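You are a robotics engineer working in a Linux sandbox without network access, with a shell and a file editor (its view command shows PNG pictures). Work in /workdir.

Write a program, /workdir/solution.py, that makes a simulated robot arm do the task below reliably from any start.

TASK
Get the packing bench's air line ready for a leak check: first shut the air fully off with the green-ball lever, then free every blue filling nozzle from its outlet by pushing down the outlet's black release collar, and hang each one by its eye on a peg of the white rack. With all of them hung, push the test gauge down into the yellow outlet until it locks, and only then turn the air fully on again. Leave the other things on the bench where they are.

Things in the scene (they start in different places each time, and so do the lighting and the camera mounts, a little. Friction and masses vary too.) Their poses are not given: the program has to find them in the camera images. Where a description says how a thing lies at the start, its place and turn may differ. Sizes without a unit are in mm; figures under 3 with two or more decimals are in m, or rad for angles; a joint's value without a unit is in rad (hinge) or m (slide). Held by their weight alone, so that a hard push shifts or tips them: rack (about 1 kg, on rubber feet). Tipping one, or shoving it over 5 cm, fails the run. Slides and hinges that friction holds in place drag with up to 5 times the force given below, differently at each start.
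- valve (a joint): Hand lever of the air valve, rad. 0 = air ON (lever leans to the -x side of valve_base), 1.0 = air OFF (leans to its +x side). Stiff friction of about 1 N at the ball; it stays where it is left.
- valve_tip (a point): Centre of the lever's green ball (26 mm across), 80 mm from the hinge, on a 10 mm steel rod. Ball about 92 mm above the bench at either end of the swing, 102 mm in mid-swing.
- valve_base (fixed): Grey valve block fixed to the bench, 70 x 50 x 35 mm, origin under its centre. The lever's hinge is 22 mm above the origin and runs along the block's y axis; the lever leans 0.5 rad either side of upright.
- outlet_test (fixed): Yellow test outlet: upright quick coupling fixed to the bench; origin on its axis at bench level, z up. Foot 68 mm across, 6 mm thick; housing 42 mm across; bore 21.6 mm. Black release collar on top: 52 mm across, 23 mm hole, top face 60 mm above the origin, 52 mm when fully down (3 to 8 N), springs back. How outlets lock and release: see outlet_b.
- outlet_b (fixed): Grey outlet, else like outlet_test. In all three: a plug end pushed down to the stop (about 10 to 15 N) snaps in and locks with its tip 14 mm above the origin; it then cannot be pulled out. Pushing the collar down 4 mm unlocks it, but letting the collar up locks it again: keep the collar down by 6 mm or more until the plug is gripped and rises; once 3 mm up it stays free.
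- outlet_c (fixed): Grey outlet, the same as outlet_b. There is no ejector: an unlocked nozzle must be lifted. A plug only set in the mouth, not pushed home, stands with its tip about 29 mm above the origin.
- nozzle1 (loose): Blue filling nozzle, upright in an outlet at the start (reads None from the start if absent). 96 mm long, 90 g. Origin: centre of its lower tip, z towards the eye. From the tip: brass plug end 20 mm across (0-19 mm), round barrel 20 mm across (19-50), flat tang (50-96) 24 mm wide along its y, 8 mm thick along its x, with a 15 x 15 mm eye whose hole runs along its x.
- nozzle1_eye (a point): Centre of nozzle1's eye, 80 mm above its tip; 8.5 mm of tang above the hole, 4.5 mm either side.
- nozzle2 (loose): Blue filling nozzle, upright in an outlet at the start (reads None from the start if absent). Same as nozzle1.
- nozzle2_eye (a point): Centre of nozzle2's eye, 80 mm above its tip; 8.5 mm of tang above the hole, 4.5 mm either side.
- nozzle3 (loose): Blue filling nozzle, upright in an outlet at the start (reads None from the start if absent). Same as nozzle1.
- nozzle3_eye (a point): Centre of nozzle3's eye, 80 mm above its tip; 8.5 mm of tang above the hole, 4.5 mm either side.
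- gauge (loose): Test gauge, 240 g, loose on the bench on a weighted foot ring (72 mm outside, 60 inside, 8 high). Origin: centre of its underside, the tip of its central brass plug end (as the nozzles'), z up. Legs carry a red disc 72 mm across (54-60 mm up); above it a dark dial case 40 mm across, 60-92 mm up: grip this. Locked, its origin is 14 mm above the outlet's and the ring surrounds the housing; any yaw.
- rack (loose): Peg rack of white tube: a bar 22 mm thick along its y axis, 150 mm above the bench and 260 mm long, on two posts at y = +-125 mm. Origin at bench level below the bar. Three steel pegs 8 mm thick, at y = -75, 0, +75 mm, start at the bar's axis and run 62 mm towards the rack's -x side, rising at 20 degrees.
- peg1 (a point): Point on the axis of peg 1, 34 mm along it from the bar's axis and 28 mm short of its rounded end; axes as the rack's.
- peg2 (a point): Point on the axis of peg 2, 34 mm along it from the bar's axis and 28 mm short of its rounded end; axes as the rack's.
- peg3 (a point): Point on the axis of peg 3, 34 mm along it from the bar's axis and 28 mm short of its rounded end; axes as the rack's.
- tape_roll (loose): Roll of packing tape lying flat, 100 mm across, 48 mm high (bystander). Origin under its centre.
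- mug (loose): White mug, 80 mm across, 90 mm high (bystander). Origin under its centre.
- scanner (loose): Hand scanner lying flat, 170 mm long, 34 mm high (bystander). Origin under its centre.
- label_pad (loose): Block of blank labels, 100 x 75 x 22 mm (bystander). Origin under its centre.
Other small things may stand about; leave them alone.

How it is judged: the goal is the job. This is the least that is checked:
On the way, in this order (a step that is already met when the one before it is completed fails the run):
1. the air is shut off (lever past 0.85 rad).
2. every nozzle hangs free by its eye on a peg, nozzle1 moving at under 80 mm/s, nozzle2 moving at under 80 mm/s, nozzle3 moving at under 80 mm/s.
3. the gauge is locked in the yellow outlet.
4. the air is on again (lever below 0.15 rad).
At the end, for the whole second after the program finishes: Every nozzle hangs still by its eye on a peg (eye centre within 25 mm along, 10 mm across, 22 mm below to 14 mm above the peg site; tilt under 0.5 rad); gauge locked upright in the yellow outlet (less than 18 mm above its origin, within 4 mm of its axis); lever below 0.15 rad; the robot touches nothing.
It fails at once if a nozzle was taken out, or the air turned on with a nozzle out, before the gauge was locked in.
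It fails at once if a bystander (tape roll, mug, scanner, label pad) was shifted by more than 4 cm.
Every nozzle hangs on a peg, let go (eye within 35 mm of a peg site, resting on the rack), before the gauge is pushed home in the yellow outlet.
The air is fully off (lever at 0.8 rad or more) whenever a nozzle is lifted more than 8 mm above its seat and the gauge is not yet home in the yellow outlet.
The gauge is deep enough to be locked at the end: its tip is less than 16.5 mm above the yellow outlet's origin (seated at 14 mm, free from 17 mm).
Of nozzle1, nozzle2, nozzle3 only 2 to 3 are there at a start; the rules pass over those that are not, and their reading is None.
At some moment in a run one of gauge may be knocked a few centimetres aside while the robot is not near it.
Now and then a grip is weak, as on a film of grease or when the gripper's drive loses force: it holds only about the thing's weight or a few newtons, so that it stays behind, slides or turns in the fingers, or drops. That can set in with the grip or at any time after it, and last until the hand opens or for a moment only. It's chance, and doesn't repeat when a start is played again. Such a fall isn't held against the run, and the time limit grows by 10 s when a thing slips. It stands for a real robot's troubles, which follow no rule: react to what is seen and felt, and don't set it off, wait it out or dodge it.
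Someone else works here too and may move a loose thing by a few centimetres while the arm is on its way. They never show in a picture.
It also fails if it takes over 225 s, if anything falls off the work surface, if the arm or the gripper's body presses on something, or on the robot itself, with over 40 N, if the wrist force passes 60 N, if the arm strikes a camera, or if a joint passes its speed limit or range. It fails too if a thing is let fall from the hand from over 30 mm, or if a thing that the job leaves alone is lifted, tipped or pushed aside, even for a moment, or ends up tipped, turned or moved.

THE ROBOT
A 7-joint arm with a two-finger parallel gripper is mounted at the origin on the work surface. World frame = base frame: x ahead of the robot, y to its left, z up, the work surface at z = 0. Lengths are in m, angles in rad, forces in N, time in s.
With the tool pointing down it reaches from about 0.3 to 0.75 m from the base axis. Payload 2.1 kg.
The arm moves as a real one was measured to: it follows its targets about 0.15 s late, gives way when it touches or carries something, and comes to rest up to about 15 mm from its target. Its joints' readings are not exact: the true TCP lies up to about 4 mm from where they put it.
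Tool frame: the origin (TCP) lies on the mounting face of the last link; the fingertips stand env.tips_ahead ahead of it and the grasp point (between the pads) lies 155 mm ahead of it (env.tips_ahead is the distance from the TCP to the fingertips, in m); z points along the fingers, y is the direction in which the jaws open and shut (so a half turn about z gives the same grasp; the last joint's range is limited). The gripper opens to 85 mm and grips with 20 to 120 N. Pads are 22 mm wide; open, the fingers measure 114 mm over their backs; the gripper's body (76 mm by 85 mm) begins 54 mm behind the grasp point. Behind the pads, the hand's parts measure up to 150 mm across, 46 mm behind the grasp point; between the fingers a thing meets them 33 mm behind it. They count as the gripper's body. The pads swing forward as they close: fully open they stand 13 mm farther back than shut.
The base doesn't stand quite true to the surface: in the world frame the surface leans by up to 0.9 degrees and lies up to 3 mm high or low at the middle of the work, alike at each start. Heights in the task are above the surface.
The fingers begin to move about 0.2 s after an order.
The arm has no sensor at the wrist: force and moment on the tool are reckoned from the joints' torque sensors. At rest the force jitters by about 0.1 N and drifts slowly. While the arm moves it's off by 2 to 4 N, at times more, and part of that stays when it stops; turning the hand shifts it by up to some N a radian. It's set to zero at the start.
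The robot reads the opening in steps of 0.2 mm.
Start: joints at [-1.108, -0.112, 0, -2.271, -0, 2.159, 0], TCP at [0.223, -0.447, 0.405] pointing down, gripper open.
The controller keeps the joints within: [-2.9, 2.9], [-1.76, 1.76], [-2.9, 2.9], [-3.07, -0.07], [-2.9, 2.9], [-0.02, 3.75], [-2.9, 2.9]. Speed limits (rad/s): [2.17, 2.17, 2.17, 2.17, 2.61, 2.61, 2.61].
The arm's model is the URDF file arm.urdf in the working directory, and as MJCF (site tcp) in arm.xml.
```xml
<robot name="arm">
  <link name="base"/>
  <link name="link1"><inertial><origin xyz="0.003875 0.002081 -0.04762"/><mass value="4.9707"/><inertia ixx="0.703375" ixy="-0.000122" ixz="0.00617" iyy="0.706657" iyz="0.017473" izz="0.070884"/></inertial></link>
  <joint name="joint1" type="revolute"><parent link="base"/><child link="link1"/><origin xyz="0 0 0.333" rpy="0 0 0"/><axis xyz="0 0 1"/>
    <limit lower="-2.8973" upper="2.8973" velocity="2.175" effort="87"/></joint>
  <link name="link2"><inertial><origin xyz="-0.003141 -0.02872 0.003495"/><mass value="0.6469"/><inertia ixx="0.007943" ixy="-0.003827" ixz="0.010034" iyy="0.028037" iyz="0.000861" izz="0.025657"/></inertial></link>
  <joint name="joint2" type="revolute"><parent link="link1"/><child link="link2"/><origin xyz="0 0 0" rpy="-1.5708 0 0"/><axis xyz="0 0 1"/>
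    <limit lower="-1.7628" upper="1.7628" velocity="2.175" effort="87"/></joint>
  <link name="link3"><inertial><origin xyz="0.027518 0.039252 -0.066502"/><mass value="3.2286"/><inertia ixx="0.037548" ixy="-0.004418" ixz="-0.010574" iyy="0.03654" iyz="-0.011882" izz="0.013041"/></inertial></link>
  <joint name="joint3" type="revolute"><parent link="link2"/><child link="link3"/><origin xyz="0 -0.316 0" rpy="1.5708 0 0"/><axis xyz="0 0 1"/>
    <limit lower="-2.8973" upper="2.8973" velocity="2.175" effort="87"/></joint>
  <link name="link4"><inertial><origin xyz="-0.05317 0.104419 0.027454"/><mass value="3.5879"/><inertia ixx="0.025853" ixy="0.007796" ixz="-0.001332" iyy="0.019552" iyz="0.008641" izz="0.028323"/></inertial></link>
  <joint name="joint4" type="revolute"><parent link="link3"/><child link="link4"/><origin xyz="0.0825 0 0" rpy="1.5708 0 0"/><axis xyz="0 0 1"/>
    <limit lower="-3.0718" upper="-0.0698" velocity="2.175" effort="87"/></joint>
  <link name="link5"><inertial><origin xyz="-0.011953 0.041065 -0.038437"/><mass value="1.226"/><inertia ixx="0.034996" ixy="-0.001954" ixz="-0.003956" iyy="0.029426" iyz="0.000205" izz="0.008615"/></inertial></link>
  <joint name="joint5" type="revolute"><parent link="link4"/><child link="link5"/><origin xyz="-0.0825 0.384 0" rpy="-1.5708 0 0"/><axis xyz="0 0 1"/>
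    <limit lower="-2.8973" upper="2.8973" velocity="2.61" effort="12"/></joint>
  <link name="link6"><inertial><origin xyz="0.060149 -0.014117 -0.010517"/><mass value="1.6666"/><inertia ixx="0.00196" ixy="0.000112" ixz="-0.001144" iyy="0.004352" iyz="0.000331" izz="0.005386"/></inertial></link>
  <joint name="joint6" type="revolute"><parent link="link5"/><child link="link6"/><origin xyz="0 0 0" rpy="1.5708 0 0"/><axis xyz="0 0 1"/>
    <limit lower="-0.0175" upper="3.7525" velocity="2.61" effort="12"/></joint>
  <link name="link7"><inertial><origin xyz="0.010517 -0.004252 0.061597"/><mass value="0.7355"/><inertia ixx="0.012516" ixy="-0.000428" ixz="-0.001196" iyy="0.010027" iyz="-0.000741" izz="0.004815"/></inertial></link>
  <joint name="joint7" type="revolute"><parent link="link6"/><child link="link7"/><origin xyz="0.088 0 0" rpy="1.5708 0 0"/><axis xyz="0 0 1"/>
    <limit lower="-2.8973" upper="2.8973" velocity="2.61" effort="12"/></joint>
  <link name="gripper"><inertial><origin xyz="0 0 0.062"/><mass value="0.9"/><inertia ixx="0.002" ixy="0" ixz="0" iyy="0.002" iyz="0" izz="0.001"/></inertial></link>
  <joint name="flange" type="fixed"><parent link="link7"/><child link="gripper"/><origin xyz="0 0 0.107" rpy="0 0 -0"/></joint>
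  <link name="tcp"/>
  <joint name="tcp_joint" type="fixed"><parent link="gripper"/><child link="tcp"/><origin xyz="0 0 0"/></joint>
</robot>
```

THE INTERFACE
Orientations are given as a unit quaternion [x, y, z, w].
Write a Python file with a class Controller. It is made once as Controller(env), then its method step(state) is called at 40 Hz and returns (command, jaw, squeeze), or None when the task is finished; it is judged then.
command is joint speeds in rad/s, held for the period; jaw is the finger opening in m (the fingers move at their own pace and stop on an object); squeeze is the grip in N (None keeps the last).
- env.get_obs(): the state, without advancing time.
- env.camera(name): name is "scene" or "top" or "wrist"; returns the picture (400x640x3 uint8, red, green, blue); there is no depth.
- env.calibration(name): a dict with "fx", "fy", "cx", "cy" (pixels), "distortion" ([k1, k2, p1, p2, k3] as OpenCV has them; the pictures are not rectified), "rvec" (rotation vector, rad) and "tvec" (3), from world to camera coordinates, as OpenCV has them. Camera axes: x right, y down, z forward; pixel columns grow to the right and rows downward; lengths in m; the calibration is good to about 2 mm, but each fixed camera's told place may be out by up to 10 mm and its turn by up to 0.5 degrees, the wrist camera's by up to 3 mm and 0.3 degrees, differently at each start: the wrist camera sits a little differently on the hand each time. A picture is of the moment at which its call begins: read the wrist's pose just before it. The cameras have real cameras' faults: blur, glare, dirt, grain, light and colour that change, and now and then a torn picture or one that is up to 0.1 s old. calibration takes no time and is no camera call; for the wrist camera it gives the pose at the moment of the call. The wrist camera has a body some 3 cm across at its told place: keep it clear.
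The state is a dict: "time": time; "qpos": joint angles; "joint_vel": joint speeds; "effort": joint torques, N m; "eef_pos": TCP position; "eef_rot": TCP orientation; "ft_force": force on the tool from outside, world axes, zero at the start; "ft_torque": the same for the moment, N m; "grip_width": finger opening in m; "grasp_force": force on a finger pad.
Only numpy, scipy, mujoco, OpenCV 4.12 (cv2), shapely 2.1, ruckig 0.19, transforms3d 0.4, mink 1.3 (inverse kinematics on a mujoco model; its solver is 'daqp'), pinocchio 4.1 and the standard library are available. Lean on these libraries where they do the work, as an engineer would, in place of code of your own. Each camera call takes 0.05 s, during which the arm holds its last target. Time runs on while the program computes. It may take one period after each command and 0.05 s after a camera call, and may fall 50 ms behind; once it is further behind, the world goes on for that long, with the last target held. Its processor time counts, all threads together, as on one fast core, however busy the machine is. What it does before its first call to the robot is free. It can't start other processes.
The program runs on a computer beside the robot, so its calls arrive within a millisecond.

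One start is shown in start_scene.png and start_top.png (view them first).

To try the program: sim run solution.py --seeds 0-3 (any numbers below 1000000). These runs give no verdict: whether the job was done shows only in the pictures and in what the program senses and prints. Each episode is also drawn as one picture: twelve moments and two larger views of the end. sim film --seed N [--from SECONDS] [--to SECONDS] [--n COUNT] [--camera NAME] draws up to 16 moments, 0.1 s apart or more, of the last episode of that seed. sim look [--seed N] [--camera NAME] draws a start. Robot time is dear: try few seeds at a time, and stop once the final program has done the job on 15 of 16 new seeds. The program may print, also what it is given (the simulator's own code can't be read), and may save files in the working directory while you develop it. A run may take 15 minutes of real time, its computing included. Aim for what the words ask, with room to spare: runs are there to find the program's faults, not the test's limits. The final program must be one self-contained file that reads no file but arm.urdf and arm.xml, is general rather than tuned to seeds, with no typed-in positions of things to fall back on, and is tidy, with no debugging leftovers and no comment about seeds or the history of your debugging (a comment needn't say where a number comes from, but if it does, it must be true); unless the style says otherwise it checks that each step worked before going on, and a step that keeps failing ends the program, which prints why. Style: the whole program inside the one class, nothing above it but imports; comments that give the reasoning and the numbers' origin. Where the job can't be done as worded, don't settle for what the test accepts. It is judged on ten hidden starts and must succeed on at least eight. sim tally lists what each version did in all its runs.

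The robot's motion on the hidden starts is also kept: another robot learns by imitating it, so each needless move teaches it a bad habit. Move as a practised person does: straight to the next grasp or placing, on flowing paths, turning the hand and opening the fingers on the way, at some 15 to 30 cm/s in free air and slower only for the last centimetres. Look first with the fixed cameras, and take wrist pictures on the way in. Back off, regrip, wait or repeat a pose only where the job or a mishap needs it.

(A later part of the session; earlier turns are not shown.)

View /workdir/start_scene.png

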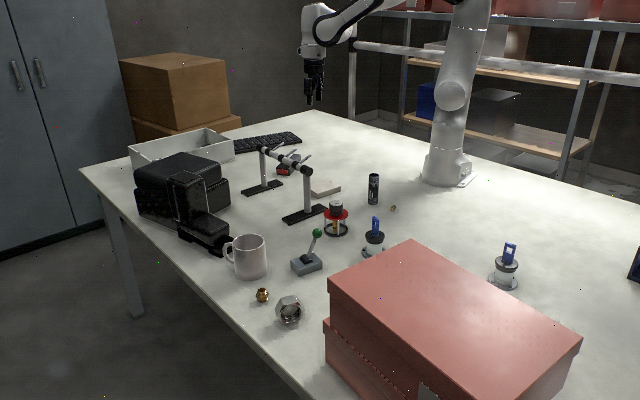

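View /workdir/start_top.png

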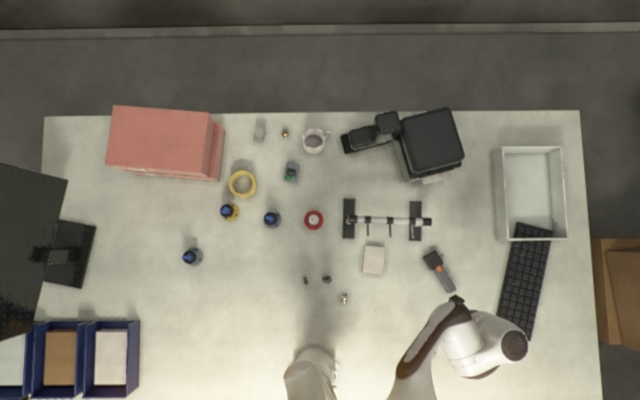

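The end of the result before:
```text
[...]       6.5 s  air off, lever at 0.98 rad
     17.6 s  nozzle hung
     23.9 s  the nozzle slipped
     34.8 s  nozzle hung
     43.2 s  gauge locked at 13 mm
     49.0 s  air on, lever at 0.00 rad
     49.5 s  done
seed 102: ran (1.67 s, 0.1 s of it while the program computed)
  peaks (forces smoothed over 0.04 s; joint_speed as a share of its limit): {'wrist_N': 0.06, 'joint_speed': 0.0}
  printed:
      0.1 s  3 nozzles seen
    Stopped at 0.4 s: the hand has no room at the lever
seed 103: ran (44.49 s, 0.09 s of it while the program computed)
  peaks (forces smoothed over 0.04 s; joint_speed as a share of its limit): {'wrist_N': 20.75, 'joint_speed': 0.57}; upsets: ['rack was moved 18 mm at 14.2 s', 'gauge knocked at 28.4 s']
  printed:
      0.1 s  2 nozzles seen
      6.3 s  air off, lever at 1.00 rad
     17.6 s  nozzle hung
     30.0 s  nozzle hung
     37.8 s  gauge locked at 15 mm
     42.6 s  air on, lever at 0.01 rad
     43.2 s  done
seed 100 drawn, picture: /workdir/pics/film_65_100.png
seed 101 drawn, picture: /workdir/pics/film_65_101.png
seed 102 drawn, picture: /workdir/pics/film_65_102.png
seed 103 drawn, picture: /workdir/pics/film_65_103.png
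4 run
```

```bash
cd /workdir && sed -n 300,342p solution.py; echo ......; sed -n 620,1040p solution.py
```

```bash
cd /workdir && sed -n 1040,1320p solution.py
```

```bash
cd /workdir && sed -n 1320,1600p solution.py
```

```text
        """
        before = lambda: self.on_peg(peg, 0.088, 0.26)
        yield from self.descend(self.rack, before, 0.12)
        yield from self.wait_until(self.arrival - 0.65)
        yield from self.check_hold()
        self.stroke(before(), least=0.45)
        yield from self.wait_until(self.arrival - 0.3)
        self.stroke(self.on_peg(peg, 0.046, 0.26), 0.05)
        yield from self.wait(0.3)

        def slide_on():
            while self.now < self.arrival - 0.6:
                if (yield from self.rack_moved(peg)):
                    self.say('the rack has been moved')
                    return False
                yield from self.wait(0.1)
            yield from self.wait_until(self.arrival - 0.35)
            self.stroke(self.on_peg(peg, 0.034, 0.08, sag=0.001), duration=0.7)
            yield from self.wait_until(self.arrival - 0.25)
            return (yield from self.retry(self.threaded, 2))
        # A push of about 3 N on a peg starts to shift the rack.
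        rest = self.force.copy()
        return (yield from self.unless(lambda: (rest - self.force) @ self.rack.R[:, 0] > 2.5, slide_on()))

    def peg_point(self, peg, along):
        return self.rack.p + self.rack.R @ ((0, peg, 0.15) + along * self.PEG_AXIS)

    def on_peg(self, peg, along, tilt, sag=0.):
        """Hand pose that puts the held nozzle's eye on a peg's axis, its top tilted to the bar."""
        return self.carrying(self.EYE, self.peg_point(peg, along) - (0, 0, sag), self.yaw(self.rack.R), tilt)

    def over_peg(self, peg):
        """The camera only sees the pegs from above, so the path to one arcs over this pose."""
        return self.on_peg(peg, 0.088, 0) + (0, 0, 0.09, 0, 0, 0)

    def stand_nozzle(self, outlet):
        """Set the held nozzle in the outlet's mouth, as deep as the fingers can go without touching the collar."""
        axis = self.held.R[:, 2]
        bare = (self.tip - self.held.p) @ axis - 0.011 * abs(axis[0])
        yield from self.lower_into(outlet, max(0.031, 0.063 - bare), self.yaw_for(outlet.p, outlet))
        yield from self.wait_for(lambda: self.speed() < 0.004, 0.5)
        self.relax()
        yield from self.let_go(0.04)
......
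        yield from self.wait(0.25)
        yield from self.wait_for(stopped, 0.6)
        return abs(self.state['grip_width'] - width) < 0.005

    def let_go(self, opening):
        self.jaw, self.held = opening, None
        self.push[:] = 0
        yield from self.wait_for(lambda: self.state['grip_width'] > opening - 0.008, 1.)
        self.soft = self.FIRM

    def recoil(self, opening):
        """With nothing left in the fingers: stop, open them and get clear of whatever is below."""
        self.brake()
        yield from self.let_go(opening)
        if self.goal[2] < 0.15:
            self.stroke(self.backed(self.goal, 0.07), 0.15)
        yield from self.wait_until(self.arrival - 0.2)

    def retry(self, check, tries=TRIES):
        """A single picture may be torn, so a check that fails gets a few more."""
        for _ in range(tries):
            if (yield from check()):
                return True
        return False

    @staticmethod
    def unless(alarm, steps):
        """The result of the steps, or false as soon as alarm() is true."""
        while not alarm():
            try:
                next(steps)
            except StopIteration as end:
                return end.value
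            yield
        return False

    def wait(self, seconds):
        yield from self.wait_until(self.now + seconds)

    def wait_until(self, time):
        while self.now < time:
            yield

    def wait_for(self, condition, seconds):
        end = self.now + seconds
        while not condition():
            if self.now >= end:
                return False
            yield
        return True

    # ---------------------------------------------------------------- paths

    @property
    def now(self):
        return self.state['time']

    @property
    def goal(self):
        return self.base + sum(stroke.change for stroke in self.strokes)

    @staticmethod
    def progress(time, duration):
        """Share of a stroke done: smooth ramps of up to 0.6 s either side of a steady cruise."""
        ramp = min(duration / 2, 0.6)
        time = np.clip(time, 0, duration)
        up, down = np.minimum(time / ramp, 1), np.minimum((duration - time) / ramp, 1)
        area = lambda u: ramp * (u ** 3 - u ** 4 / 2 - u + 0.5)
        return (time - ramp / 2 + area(up) - area(down)) / (duration - ramp)

    @staticmethod
    def pace(change, speed):
        """Duration of a stroke that keeps to this top speed, 1.2 rad/s and a gentle acceleration."""
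        length = np.linalg.norm(change[:3])
        cruise = max(length / speed, np.linalg.norm(change[3:]) / 1.2)
        return max(cruise + min(cruise, 0.6), 2.4 * np.sqrt(length), 0.1)

    def stroke(self, goal, speed=CRUISE, duration=None, least=0., delay=0., bulge=0.):
        """Add a straight move, or an arc of height bulge, to those under way."""
        change = goal - self.goal
        duration = duration or max(self.pace(change, speed), least)
        self.strokes.append(Record(start=self.now + delay, duration=duration, change=change, bulge=bulge))
        self.arrival = max(self.arrival, self.now + delay + duration)

    def reference(self, times):
        poses = np.tile(self.base, (len(times), 1))
        for stroke in self.strokes:
            done = self.progress(times - stroke.start, stroke.duration)
            poses += done[:, None] * stroke.change
            poses[:, 2] += 4 * stroke.bulge * done * (1 - done)
        return poses

    def relax(self):
        """Stop where the hand is, and stop pushing."""
        self.base, self.strokes, self.arrival = self.pose(), [], self.now
        self.push[:] = self.integral[:] = 0

    def brake(self):
        """Give up the strokes under way for the second half of one that is now at its top speed."""
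        before, now = self.reference(self.now - np.array([0.01, 0]))
        change = (now - before) / 0.01 * 0.3
        self.base, self.strokes, self.arrival = now - change / 2, [], self.now
        self.stroke(now + change / 2, duration=0.6, delay=-0.3)

    def travel(self, goal):
        """Set off for a pose. Where a slanted hand would wind the wrist up on the way, it goes upright."""
        if not self.joint_path(self.goal, goal, self.solved, 0.04):
            for x, y, z, yaw, _, _ in (self.goal, goal):
                self.arc_to(np.array([x, y, max(z, 0.2), yaw, 0, 0]))
                yield from self.wait_until(self.arrival - 0.3)
        self.arc_to(goal)

    def arc_to(self, goal):
        """Rise, cross and sink, overlapping the three as far as the things on the way allow."""
        start = self.goal
        joints = self.joint_path(start, goal, self.solved)
        if not joints:
            raise self.Failure('the next pose is out of the arm\'s reach')
        # A slanted hand can take more turning of the joints than its own turn suggests.
        least = np.abs(np.diff(joints, axis=0)).max() * (len(joints) - 1) / 1.5
        least += min(least, 0.6)
        length = np.linalg.norm(goal[:2] - start[:2])
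        if length < 0.012:
            self.stroke(goal, 0.15, least=least)
            return
        share = np.linspace(0, 1, 50)
        floor = self.floor(start + share[:, None] * (goal - start))
        top = max(floor.max() + 0.008, start[2], goal[2] + 0.025)
        floor[np.minimum(share, 1 - share) * length < 0.003] = -1  # the ends are left and reached upright
        across = max(self.pace((goal - start) * (1, 1, 0, 1, 1, 1), self.CRUISE), least)
        rise = self.pace(np.r_[top - start[2], 0, 0, 0], 0.17)
        sink = max(self.pace(np.r_[top - goal[2], 0, 0, 0], 0.14), 0.9)
        ticks = np.linspace(0, across, 200)
        times = np.interp(share, self.progress(ticks, across), ticks)

        def clears(delay, rise, later=across):
            height = self.reference(self.now + delay + times)[:, 2] + (top - start[2]) * self.progress(delay + times, rise)
            return np.all(height - (top - goal[2]) * self.progress(times - later, sink) >= floor)
        # Set off as soon, climb as gently and sink as early as clears the floor.
        delay = next((d for d in np.arange(0, 3, 0.05) if clears(d, rise)), 3)
        rise = next((r for r in np.linspace(max(rise, delay + across / 2), rise, 6) if clears(delay, r)), rise)
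        later = next((t for t in np.arange(max(across - sink + 0.45, 0), across, 0.05) if clears(delay, rise, t)), across)
        self.stroke(np.r_[start[:2], top, start[3:]], duration=rise)
        self.stroke(np.r_[goal[:2], top, goal[3:]], duration=across, delay=delay)
        self.stroke(goal, duration=sink, delay=delay + later)

    def obstacles(self, but=None):
        """Balls (x, y, z, radius) that cover the things the survey locates."""
        def chain(thing, a, b, radius):
            count = 2 + int(np.linalg.norm(np.subtract(a, b)) / radius)
            return np.c_[thing.p + np.linspace(a, b, count) @ thing.R.T, np.full(count, radius)]
        rack, block = self.rack, -self.swing(self.lever.angle)
        balls = [chain(rack, (0, -.13, .15), (0, .13, .15), .014)]
        balls += [chain(rack, (0, y, 0), (0, y, .15), .012) for y in (-.125, .125)]
        balls += [chain(rack, (0, y, .15), (0, y, .15) + .058 * self.PEG_AXIS, .005) for y in (-.075, 0, .075)]
        balls += [chain(rack, (-.03, y, .08), (-.03, y, .165), .014) for y in self.hung]
        balls += [chain(o, (0, 0, 0), (0, 0, .04), .028) for o in self.outlets if o is not but]
        balls += [chain(o, (0, 0, .06), (0, 0, o.seat + .086), .013) for o in self.full_outlets() if o is not but]
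        if but is not self.lever:
            balls += [chain(self.lever, (0, 0, 0), block, .013), chain(self.lever, block, block, .042)]
        wanted = but is self.gauge or getattr(but, 'kind', None) is self.FALLEN_GAUGE
        if not wanted and not (self.held and self.held.shape is self.HELD_GAUGE):
            balls.append(chain(self.gauge, (0, 0, .03), (0, 0, .075), .026))
        return np.vstack(balls)

    def floor(self, poses):
        """Lowest safe fingertip height at each pose's place and turn."""
        balls = self.obstacles()
        # Parts of the hand in the tool frame, with their reach sideways and down: the fingers,
        # the knuckles, the camera, the wrist and the load.
        parts = [(self.tip, .055, 0), ((0, 0, .075), .09, .058), ((-.076, -.01, .031), .04, .03), ((0, 0, -.06), .08, .07)]
        if self.held:
            parts.append((self.held.p, .055, .036 * abs(self.held.R[0, 2])))
        turns, need = Rotation.from_euler('ZYX', poses[:, 3:]), []
        for centre, reach, below in parts:
            offset = turns.apply(self.DOWN @ (centre - self.tip))
            gap = np.linalg.norm((poses[:, :2] + offset[:, :2])[:, None] - balls[:, :2], axis=2) - balls[:, 3]
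            # Things the survey does not locate, like the mug, are taken to be up to 100 mm high.
            under = np.where(gap < reach, balls[:, 2] + balls[:, 3], 0).max(1).clip(0.1)
            need.append(under + below - offset[:, 2])
        return np.max(need, axis=0) + 0.016

    def clearance(self, pose, balls):
        """Least distance from the hand, taken as boxes, to the balls."""
        half = self.jaw * 500
        boxes = np.array([[(-12, -half - 12, 130), (12, half + 12, 173)],  # pads
                          [(-20, -half - 32, 100), (20, half + 32, 136)],  # finger links
                          [(-20, -66 - half / 5, 45), (20, 66 + half / 5, 100)],  # knuckles
                          [(-38, -43, 0), (38, 43, 101)],  # body
                          [(-93, -27, 0), (-38, 7, 48)],  # camera
                          [(-55, -55, -150), (55, 55, 0)]]) / 1000  # wrist
        local = (balls[:, :3] - pose[:3]) @ self.turn(*pose[3:]) @ self.DOWN + self.tip
        outside = np.maximum(boxes[:, 0] - local[:, None], local[:, None] - boxes[:, 1])
        distance = np.linalg.norm(outside.clip(0), axis=2) + outside.max(2).clip(None, 0)
        return (distance - balls[:, 3:]).min()

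    def roomy_turn(self, turns, thing, poses):
        """A function that gives the first of the hand's turns with 14 mm of room at all poses, else the roomiest.

        As pictures move the things, it keeps to its choice while 8 mm are left.
        """
        chosen = None

        def choose():
            nonlocal chosen
            balls = self.obstacles(but=thing)
            room = lambda turn: min(self.clearance(pose, balls) for pose in poses(turn))
            if chosen is None or room(chosen) < 0.008:
                chosen, most = None, 0.
                for turn in turns:
                    if most < 0.014 and room(turn) > most and self.reachable(poses(turn)):
                        chosen, most = turn, room(turn)
            if chosen is None:
                raise self.Failure(f'the hand has no room at the {thing.name}')
            return chosen
        return choose

    def reachable(self, poses):
        """Whether the arm can go from the first pose with its hand upright to that pose, and on to the last."""
        bearing = self.bearing(poses[0])
        usual = np.array([bearing, 0.2, 0, -2.3, 0, 2.5, bearing - poses[0][3]])
        path = self.joint_path(poses[0] * (1, 1, 1, 1, 0, 0), poses[0], usual, 0.1)
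        return bool(path and self.joint_path(poses[0], poses[-1], path[-1], 0.05))

    # ---------------------------------------------------------------- following the path

    @staticmethod
    def turn(yaw, pitch=0., roll=0.):
        return Rotation.from_euler('ZYX', [yaw, pitch, roll]).as_matrix()

    @staticmethod
    def yaw(R):
        return np.arctan2(R[1, 0], R[0, 0])

    @staticmethod
    def bearing(place):
        return np.arctan2(place[1], place[0])

    def tool(self):
        return Rotation.from_quat(self.state['eef_rot']).as_matrix(), self.state['eef_pos']

    def pose(self):
        R, p = self.tool()
        return np.r_[p + R @ self.tip, Rotation.from_matrix(R @ self.DOWN).as_euler('ZYX')]

    def in_tool(self, R, p):
        tool_R, tool_p = self.tool()
        return tool_R.T @ R, tool_R.T @ (p - tool_p)

    def kinematics(self, q):
        """Fingertip place, tool rotation, and the Jacobians of the fingertip and of the TCP."""
        self.data.qpos[:] = q
        mujoco.mj_kinematics(self.model, self.data)
        mujoco.mj_comPos(self.model, self.data)
        tcp = np.zeros((6, 7))
        mujoco.mj_jacSite(self.model, self.data, tcp[:3], tcp[3:], 0)
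        R = self.data.site_xmat[0].reshape(3, 3).copy()
        arm = R @ self.tip
        return self.data.site_xpos[0] + arm, R, np.vstack([tcp[:3] - self.skew(arm) @ tcp[3:], tcp[3:]]), tcp

    @staticmethod
    def skew(v):
        return np.array([[0, -v[2], v[1]], [v[2], 0, -v[0]], [-v[1], v[0], 0]])

    def twist(self):
        return self.kinematics(self.state['qpos'])[2] @ self.state['joint_vel']

    def speed(self):
        return np.linalg.norm(self.state['eef_pos'] - self.last['eef_pos']) / max(self.now - self.last['time'], 1e-3)

    def solve(self, pose, q):
        """Inverse kinematics by Newton steps from a nearby q."""
        goal, q = self.turn(*pose[3:]) @ self.DOWN, q.copy()
        for _ in range(10):
            p, R, J, _ = self.kinematics(q)
            error = np.r_[pose[:3] - p, cv2.Rodrigues(goal @ R.T)[0][:, 0]]
            J = J[:, self.MOVED]
            change = np.linalg.solve(J.T @ J + 1e-5 * np.eye(6), J.T @ error)
            q[self.MOVED] += change / max(1, np.abs(change).max() / 0.3)
            if np.abs(error).max() < 3e-4:
                break
        return q.clip(self.model.jnt_range[:, 0] + 0.06, self.model.jnt_range[:, 1] - 0.06)

    def solve_path(self, poses, q):
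        path = [q]
        for pose in poses:
            path.append(self.solve(pose, path[-1]))
        return path[1:]

    def joint_path(self, start, end, q, spare=0.):
        """Joint angles along a straight move; None if they jump, or near a limit, a straight elbow or a straight wrist."""
        path = self.solve_path(np.linspace(start, end, 5 + int(np.abs(end - start).max() / 0.12)), q)
        low, high = self.model.jnt_range.T
        high = np.minimum(high, [3, 3, 3, -0.5, 3, 3.1, 3])
        margin = np.minimum(path - low, high - path).min()
        return path if margin > 0.065 + spare and np.abs(np.diff(path, axis=0)).max() < 0.8 else None

    def track(self):
        """Joint speeds that place the arm's target where its springs give the torque needed.

        Left alone, friction stops the fingertips many mm short. So the target leads the path by
        what inertia, damping, friction and the wanted push take, plus feedback on the error. The
        gains were tuned on the fitted model. Along the soft directions there is no feedback,
        so that the hand yields to what it touches.
        """
        dt, q = self.PERIOD, self.state['qpos']
        for stroke in [s for s in self.strokes if s.start + s.duration < self.now - 0.2]:
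            self.base = self.base + stroke.change
        self.strokes = [s for s in self.strokes if s.start + s.duration >= self.now - 0.2]
        times = self.now + np.r_[self.lead - dt * np.arange(3), -self.LAG, -self.LAG - dt]
        self.solved, before, earlier, due, was_due = self.solve_path(self.reference(times), self.solved)
        velocity = (self.solved - before) / dt
        _, _, J, tcp = self.kinematics(q)
        mujoco.mj_crb(self.model, self.data)
        inertia = np.zeros(7)
        mujoco.mj_mulM(self.model, self.data, inertia, (self.solved - 2 * before + earlier) / dt ** 2)
        stiffness = self.JOINT_K + tcp.T @ self.TOOL_K @ tcp
        damping = self.JOINT_D + tcp.T @ self.TOOL_D @ tcp

        give = np.linalg.solve(stiffness, J[:3].T @ self.soft.T)
        firm = np.eye(7) - give @ np.linalg.solve(self.soft @ J[:3] @ give, self.soft @ J[:3])
        error = firm @ (due - q)
        rate = (due - was_due) / dt - (q - self.last['qpos']) / max(self.now - self.last['time'], dt)
        # Less than the whole friction is cancelled, so that the joints cannot hunt.
        urge = np.tanh((0.1 * velocity + error + 0.025 * firm @ rate) / 0.0008)
        self.anti_friction += 0.7 * (0.85 * self.FRICTION * urge - self.anti_friction)
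        self.integral = np.clip(self.integral + 2 * dt * stiffness @ error, -self.FRICTION, self.FRICTION)
        self.push_now += np.clip(self.push - self.push_now, -40 * dt, 80 * dt)
        torque = (inertia + damping @ velocity + self.BIAS + self.anti_friction + self.integral
                  + J[:3].T @ self.push_now)
        target = self.solved + 0.4 * error + np.linalg.solve(stiffness, torque)
        command = (target - self.target) / dt
        command /= max(1, np.abs(command).max() / 1.9)
        self.target += command * dt
        self.last, self.lead = self.state, 0.
        return command

    # ---------------------------------------------------------------- shapes

    @staticmethod
    def box(x, y, z):
        return np.array([(a, b, c) for a in x for b in y for c in z]) / 1000

    @staticmethod
    def rod(a, b, radius, sides=36):
        a, b = np.array(a, float), np.array(b, float)
        angle = np.linspace(0, 2 * np.pi, sides, endpoint=False)
        ring = radius * np.c_[np.cos(angle), np.sin(angle)] @ np.linalg.svd([b - a])[2][1:]
        return np.vstack([a + ring, b + ring]) / 1000

    @staticmethod
    def ball(centre, radius):
        k = np.arange(200) + 0.5
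        z, angle = 1 - k / 100, k * np.pi * (3 - 5 ** 0.5)
        flat = np.sqrt(1 - z * z)
        return (centre + radius * np.c_[flat * np.cos(angle), flat * np.sin(angle), z]) / 1000

    @staticmethod
    def ball_at(angle):
        return np.array([80 * np.sin(angle - 0.5), 0, 22 + 80 * np.cos(angle - 0.5)])

    def make_shapes(self):
        """Each shape is a list of (paint, corners of a convex part).

        Sizes are the task's, trimmed to where the rounded edges appear in wrist pictures; the
        rack's sleeves, caps and feet and the collar's skirt were measured in such pictures.
        """
        disc = lambda radius, low, high: self.rod((0, 0, low), (0, 0, high), radius)
        bar = lambda a, b, radius: self.rod((0, a, 150), (0, b, 150), radius)
        tang = lambda w, hole: [(self.BLUE, self.box((-3.8, 3.8), y, z)) for y, z in (
            ((-w, w), (50, 72.3)), ((-w, -hole), (50, 95.8)), ((hole, w), (50, 95.8)), ((-w, w), (87.7, 95.8)))]
        plug = np.vstack([disc(4, 1, 2), disc(9.6, 8.5, 13), disc(7, 18, 19)])
        self.NOZZLE = [(self.YELLOW, plug), (self.BLUE, disc(9.7, 19, 50))] + tang(11.5, 7.8)
        self.TANG = tang(11.7, 7.8)
        self.BALL = [(self.GREEN, self.ball(0, 12.4))]
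        self.COLLAR = [(self.DARK, disc(23.7, 45.7, 54)), (self.DARK, disc(25.5, 54, 60))]
        self.YELLOW_FOOT = [(self.YELLOW, disc(33.3, 0, 6)), (self.YELLOW, disc(21, 6, 45))]
        self.GAUGE = [(self.RED, disc(35.6, 54, 60)), (self.HIDE, disc(20.5, 60, 92))]
        self.HELD_GAUGE = self.GAUGE + [(self.DARK, disc(35.5, 1.5, 7))]
        self.GAUGE_BULK = [(self.HIDE, disc(37, 0, 92))]
        # A fallen thing's origin is on the bench under its grip. From there: its plug's tip, and the
        # fingertips' height. The gauge's disc is in the way of a hand that leans over the tip.
        self.FALLEN_NOZZLE = Record(name='nozzle', colour='blue', shape=self.NOZZLE, held=self.NOZZLE, width=0.02,
                                    tip=(.032, 0, .01), grip=0.004, rolls=(0, 45, 90, 135), other_leans=(0, -.35, -.7))
        on_side = [(self.RED, disc(35.6, 54, 60)), (self.DARK, disc(20, 60, 92)), (self.DARK, disc(35.8, 0, 8))]
        self.FALLEN_GAUGE = Record(name='gauge', colour='red', shape=on_side, held=self.HELD_GAUGE, width=0.039,
                                   tip=(.076, 0, .036), grip=0.028, rolls=(0,), other_leans=(0,))
        self.RACK, self.FEET = [], []
        for side in (-1, 1):
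            self.FEET += [(self.DARK, self.box((-66, 0), (side * 103.2, side * 146.8), (1.4, 10))),
                          (self.HIDE, self.box((-3, 70), (side * 100, side * 150), (1.4, 11))),
                          (self.WHITE, self.rod((0, side * 125, 10), (0, side * 125, 140), 11.2))]
            self.RACK += [(self.HIDE, self.box((-70, 70), (side * 103, side * 147), (0, 10))),
                          (self.DARK, bar(side * 110.3, side * 140.3, 14.2)),
                          (self.WHITE, bar(side * 11, side * 64, 11)), (self.WHITE, bar(side * 86, side * 110.3, 11))]
        for y in (-75, 0, 75):
            root, end = (0, y, 150) + 13 * self.PEG_AXIS, (0, y, 150) + 58.2 * self.PEG_AXIS
            self.RACK += [(self.DARK, bar(y - 11, y + 11, 12.8)),
                          (self.STEEL, np.vstack([self.rod(root, end, 3.9, 16), self.ball(end, 3.9)[::2]]))]

    def shapes(self, thing):
        """The shapes a thing may have, each with what it would say about the thing."""
        if thing is self.lever:
            return [(self.BALL, {})]
        if thing is self.rack:
            return [(self.RACK + self.hung_covers(140), {})]
        if thing is self.gauge:
            return [(self.GAUGE, {})]
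        if thing is self.fallen:
            rolls = [self.ON_SIDE @ self.turn(roll) for roll in np.radians(thing.kind.rolls)]
            return [([(paint, part @ R.T + thing.kind.tip) for paint, part in thing.kind.shape], {'roll': R}) for R in rolls]
        outlet = self.COLLAR + self.YELLOW_FOOT * (thing is self.test_outlet)
        if not thing.full:
            return [(outlet, {})]
        return [(outlet + [(paint, part + (0, 0, seat)) for paint, part in self.TANG]
                 + [(self.HIDE, self.rod((0, 0, 60), (0, 0, 50 + seat * 1000), 11.5, 12))], {'seat': seat})
                for seat in thing.seats]

    def hung_covers(self, low):
        return [(self.HIDE, self.box((-48, -12), (y * 1000 - 15, y * 1000 + 15), (low, 182))) for y in self.hung]
```

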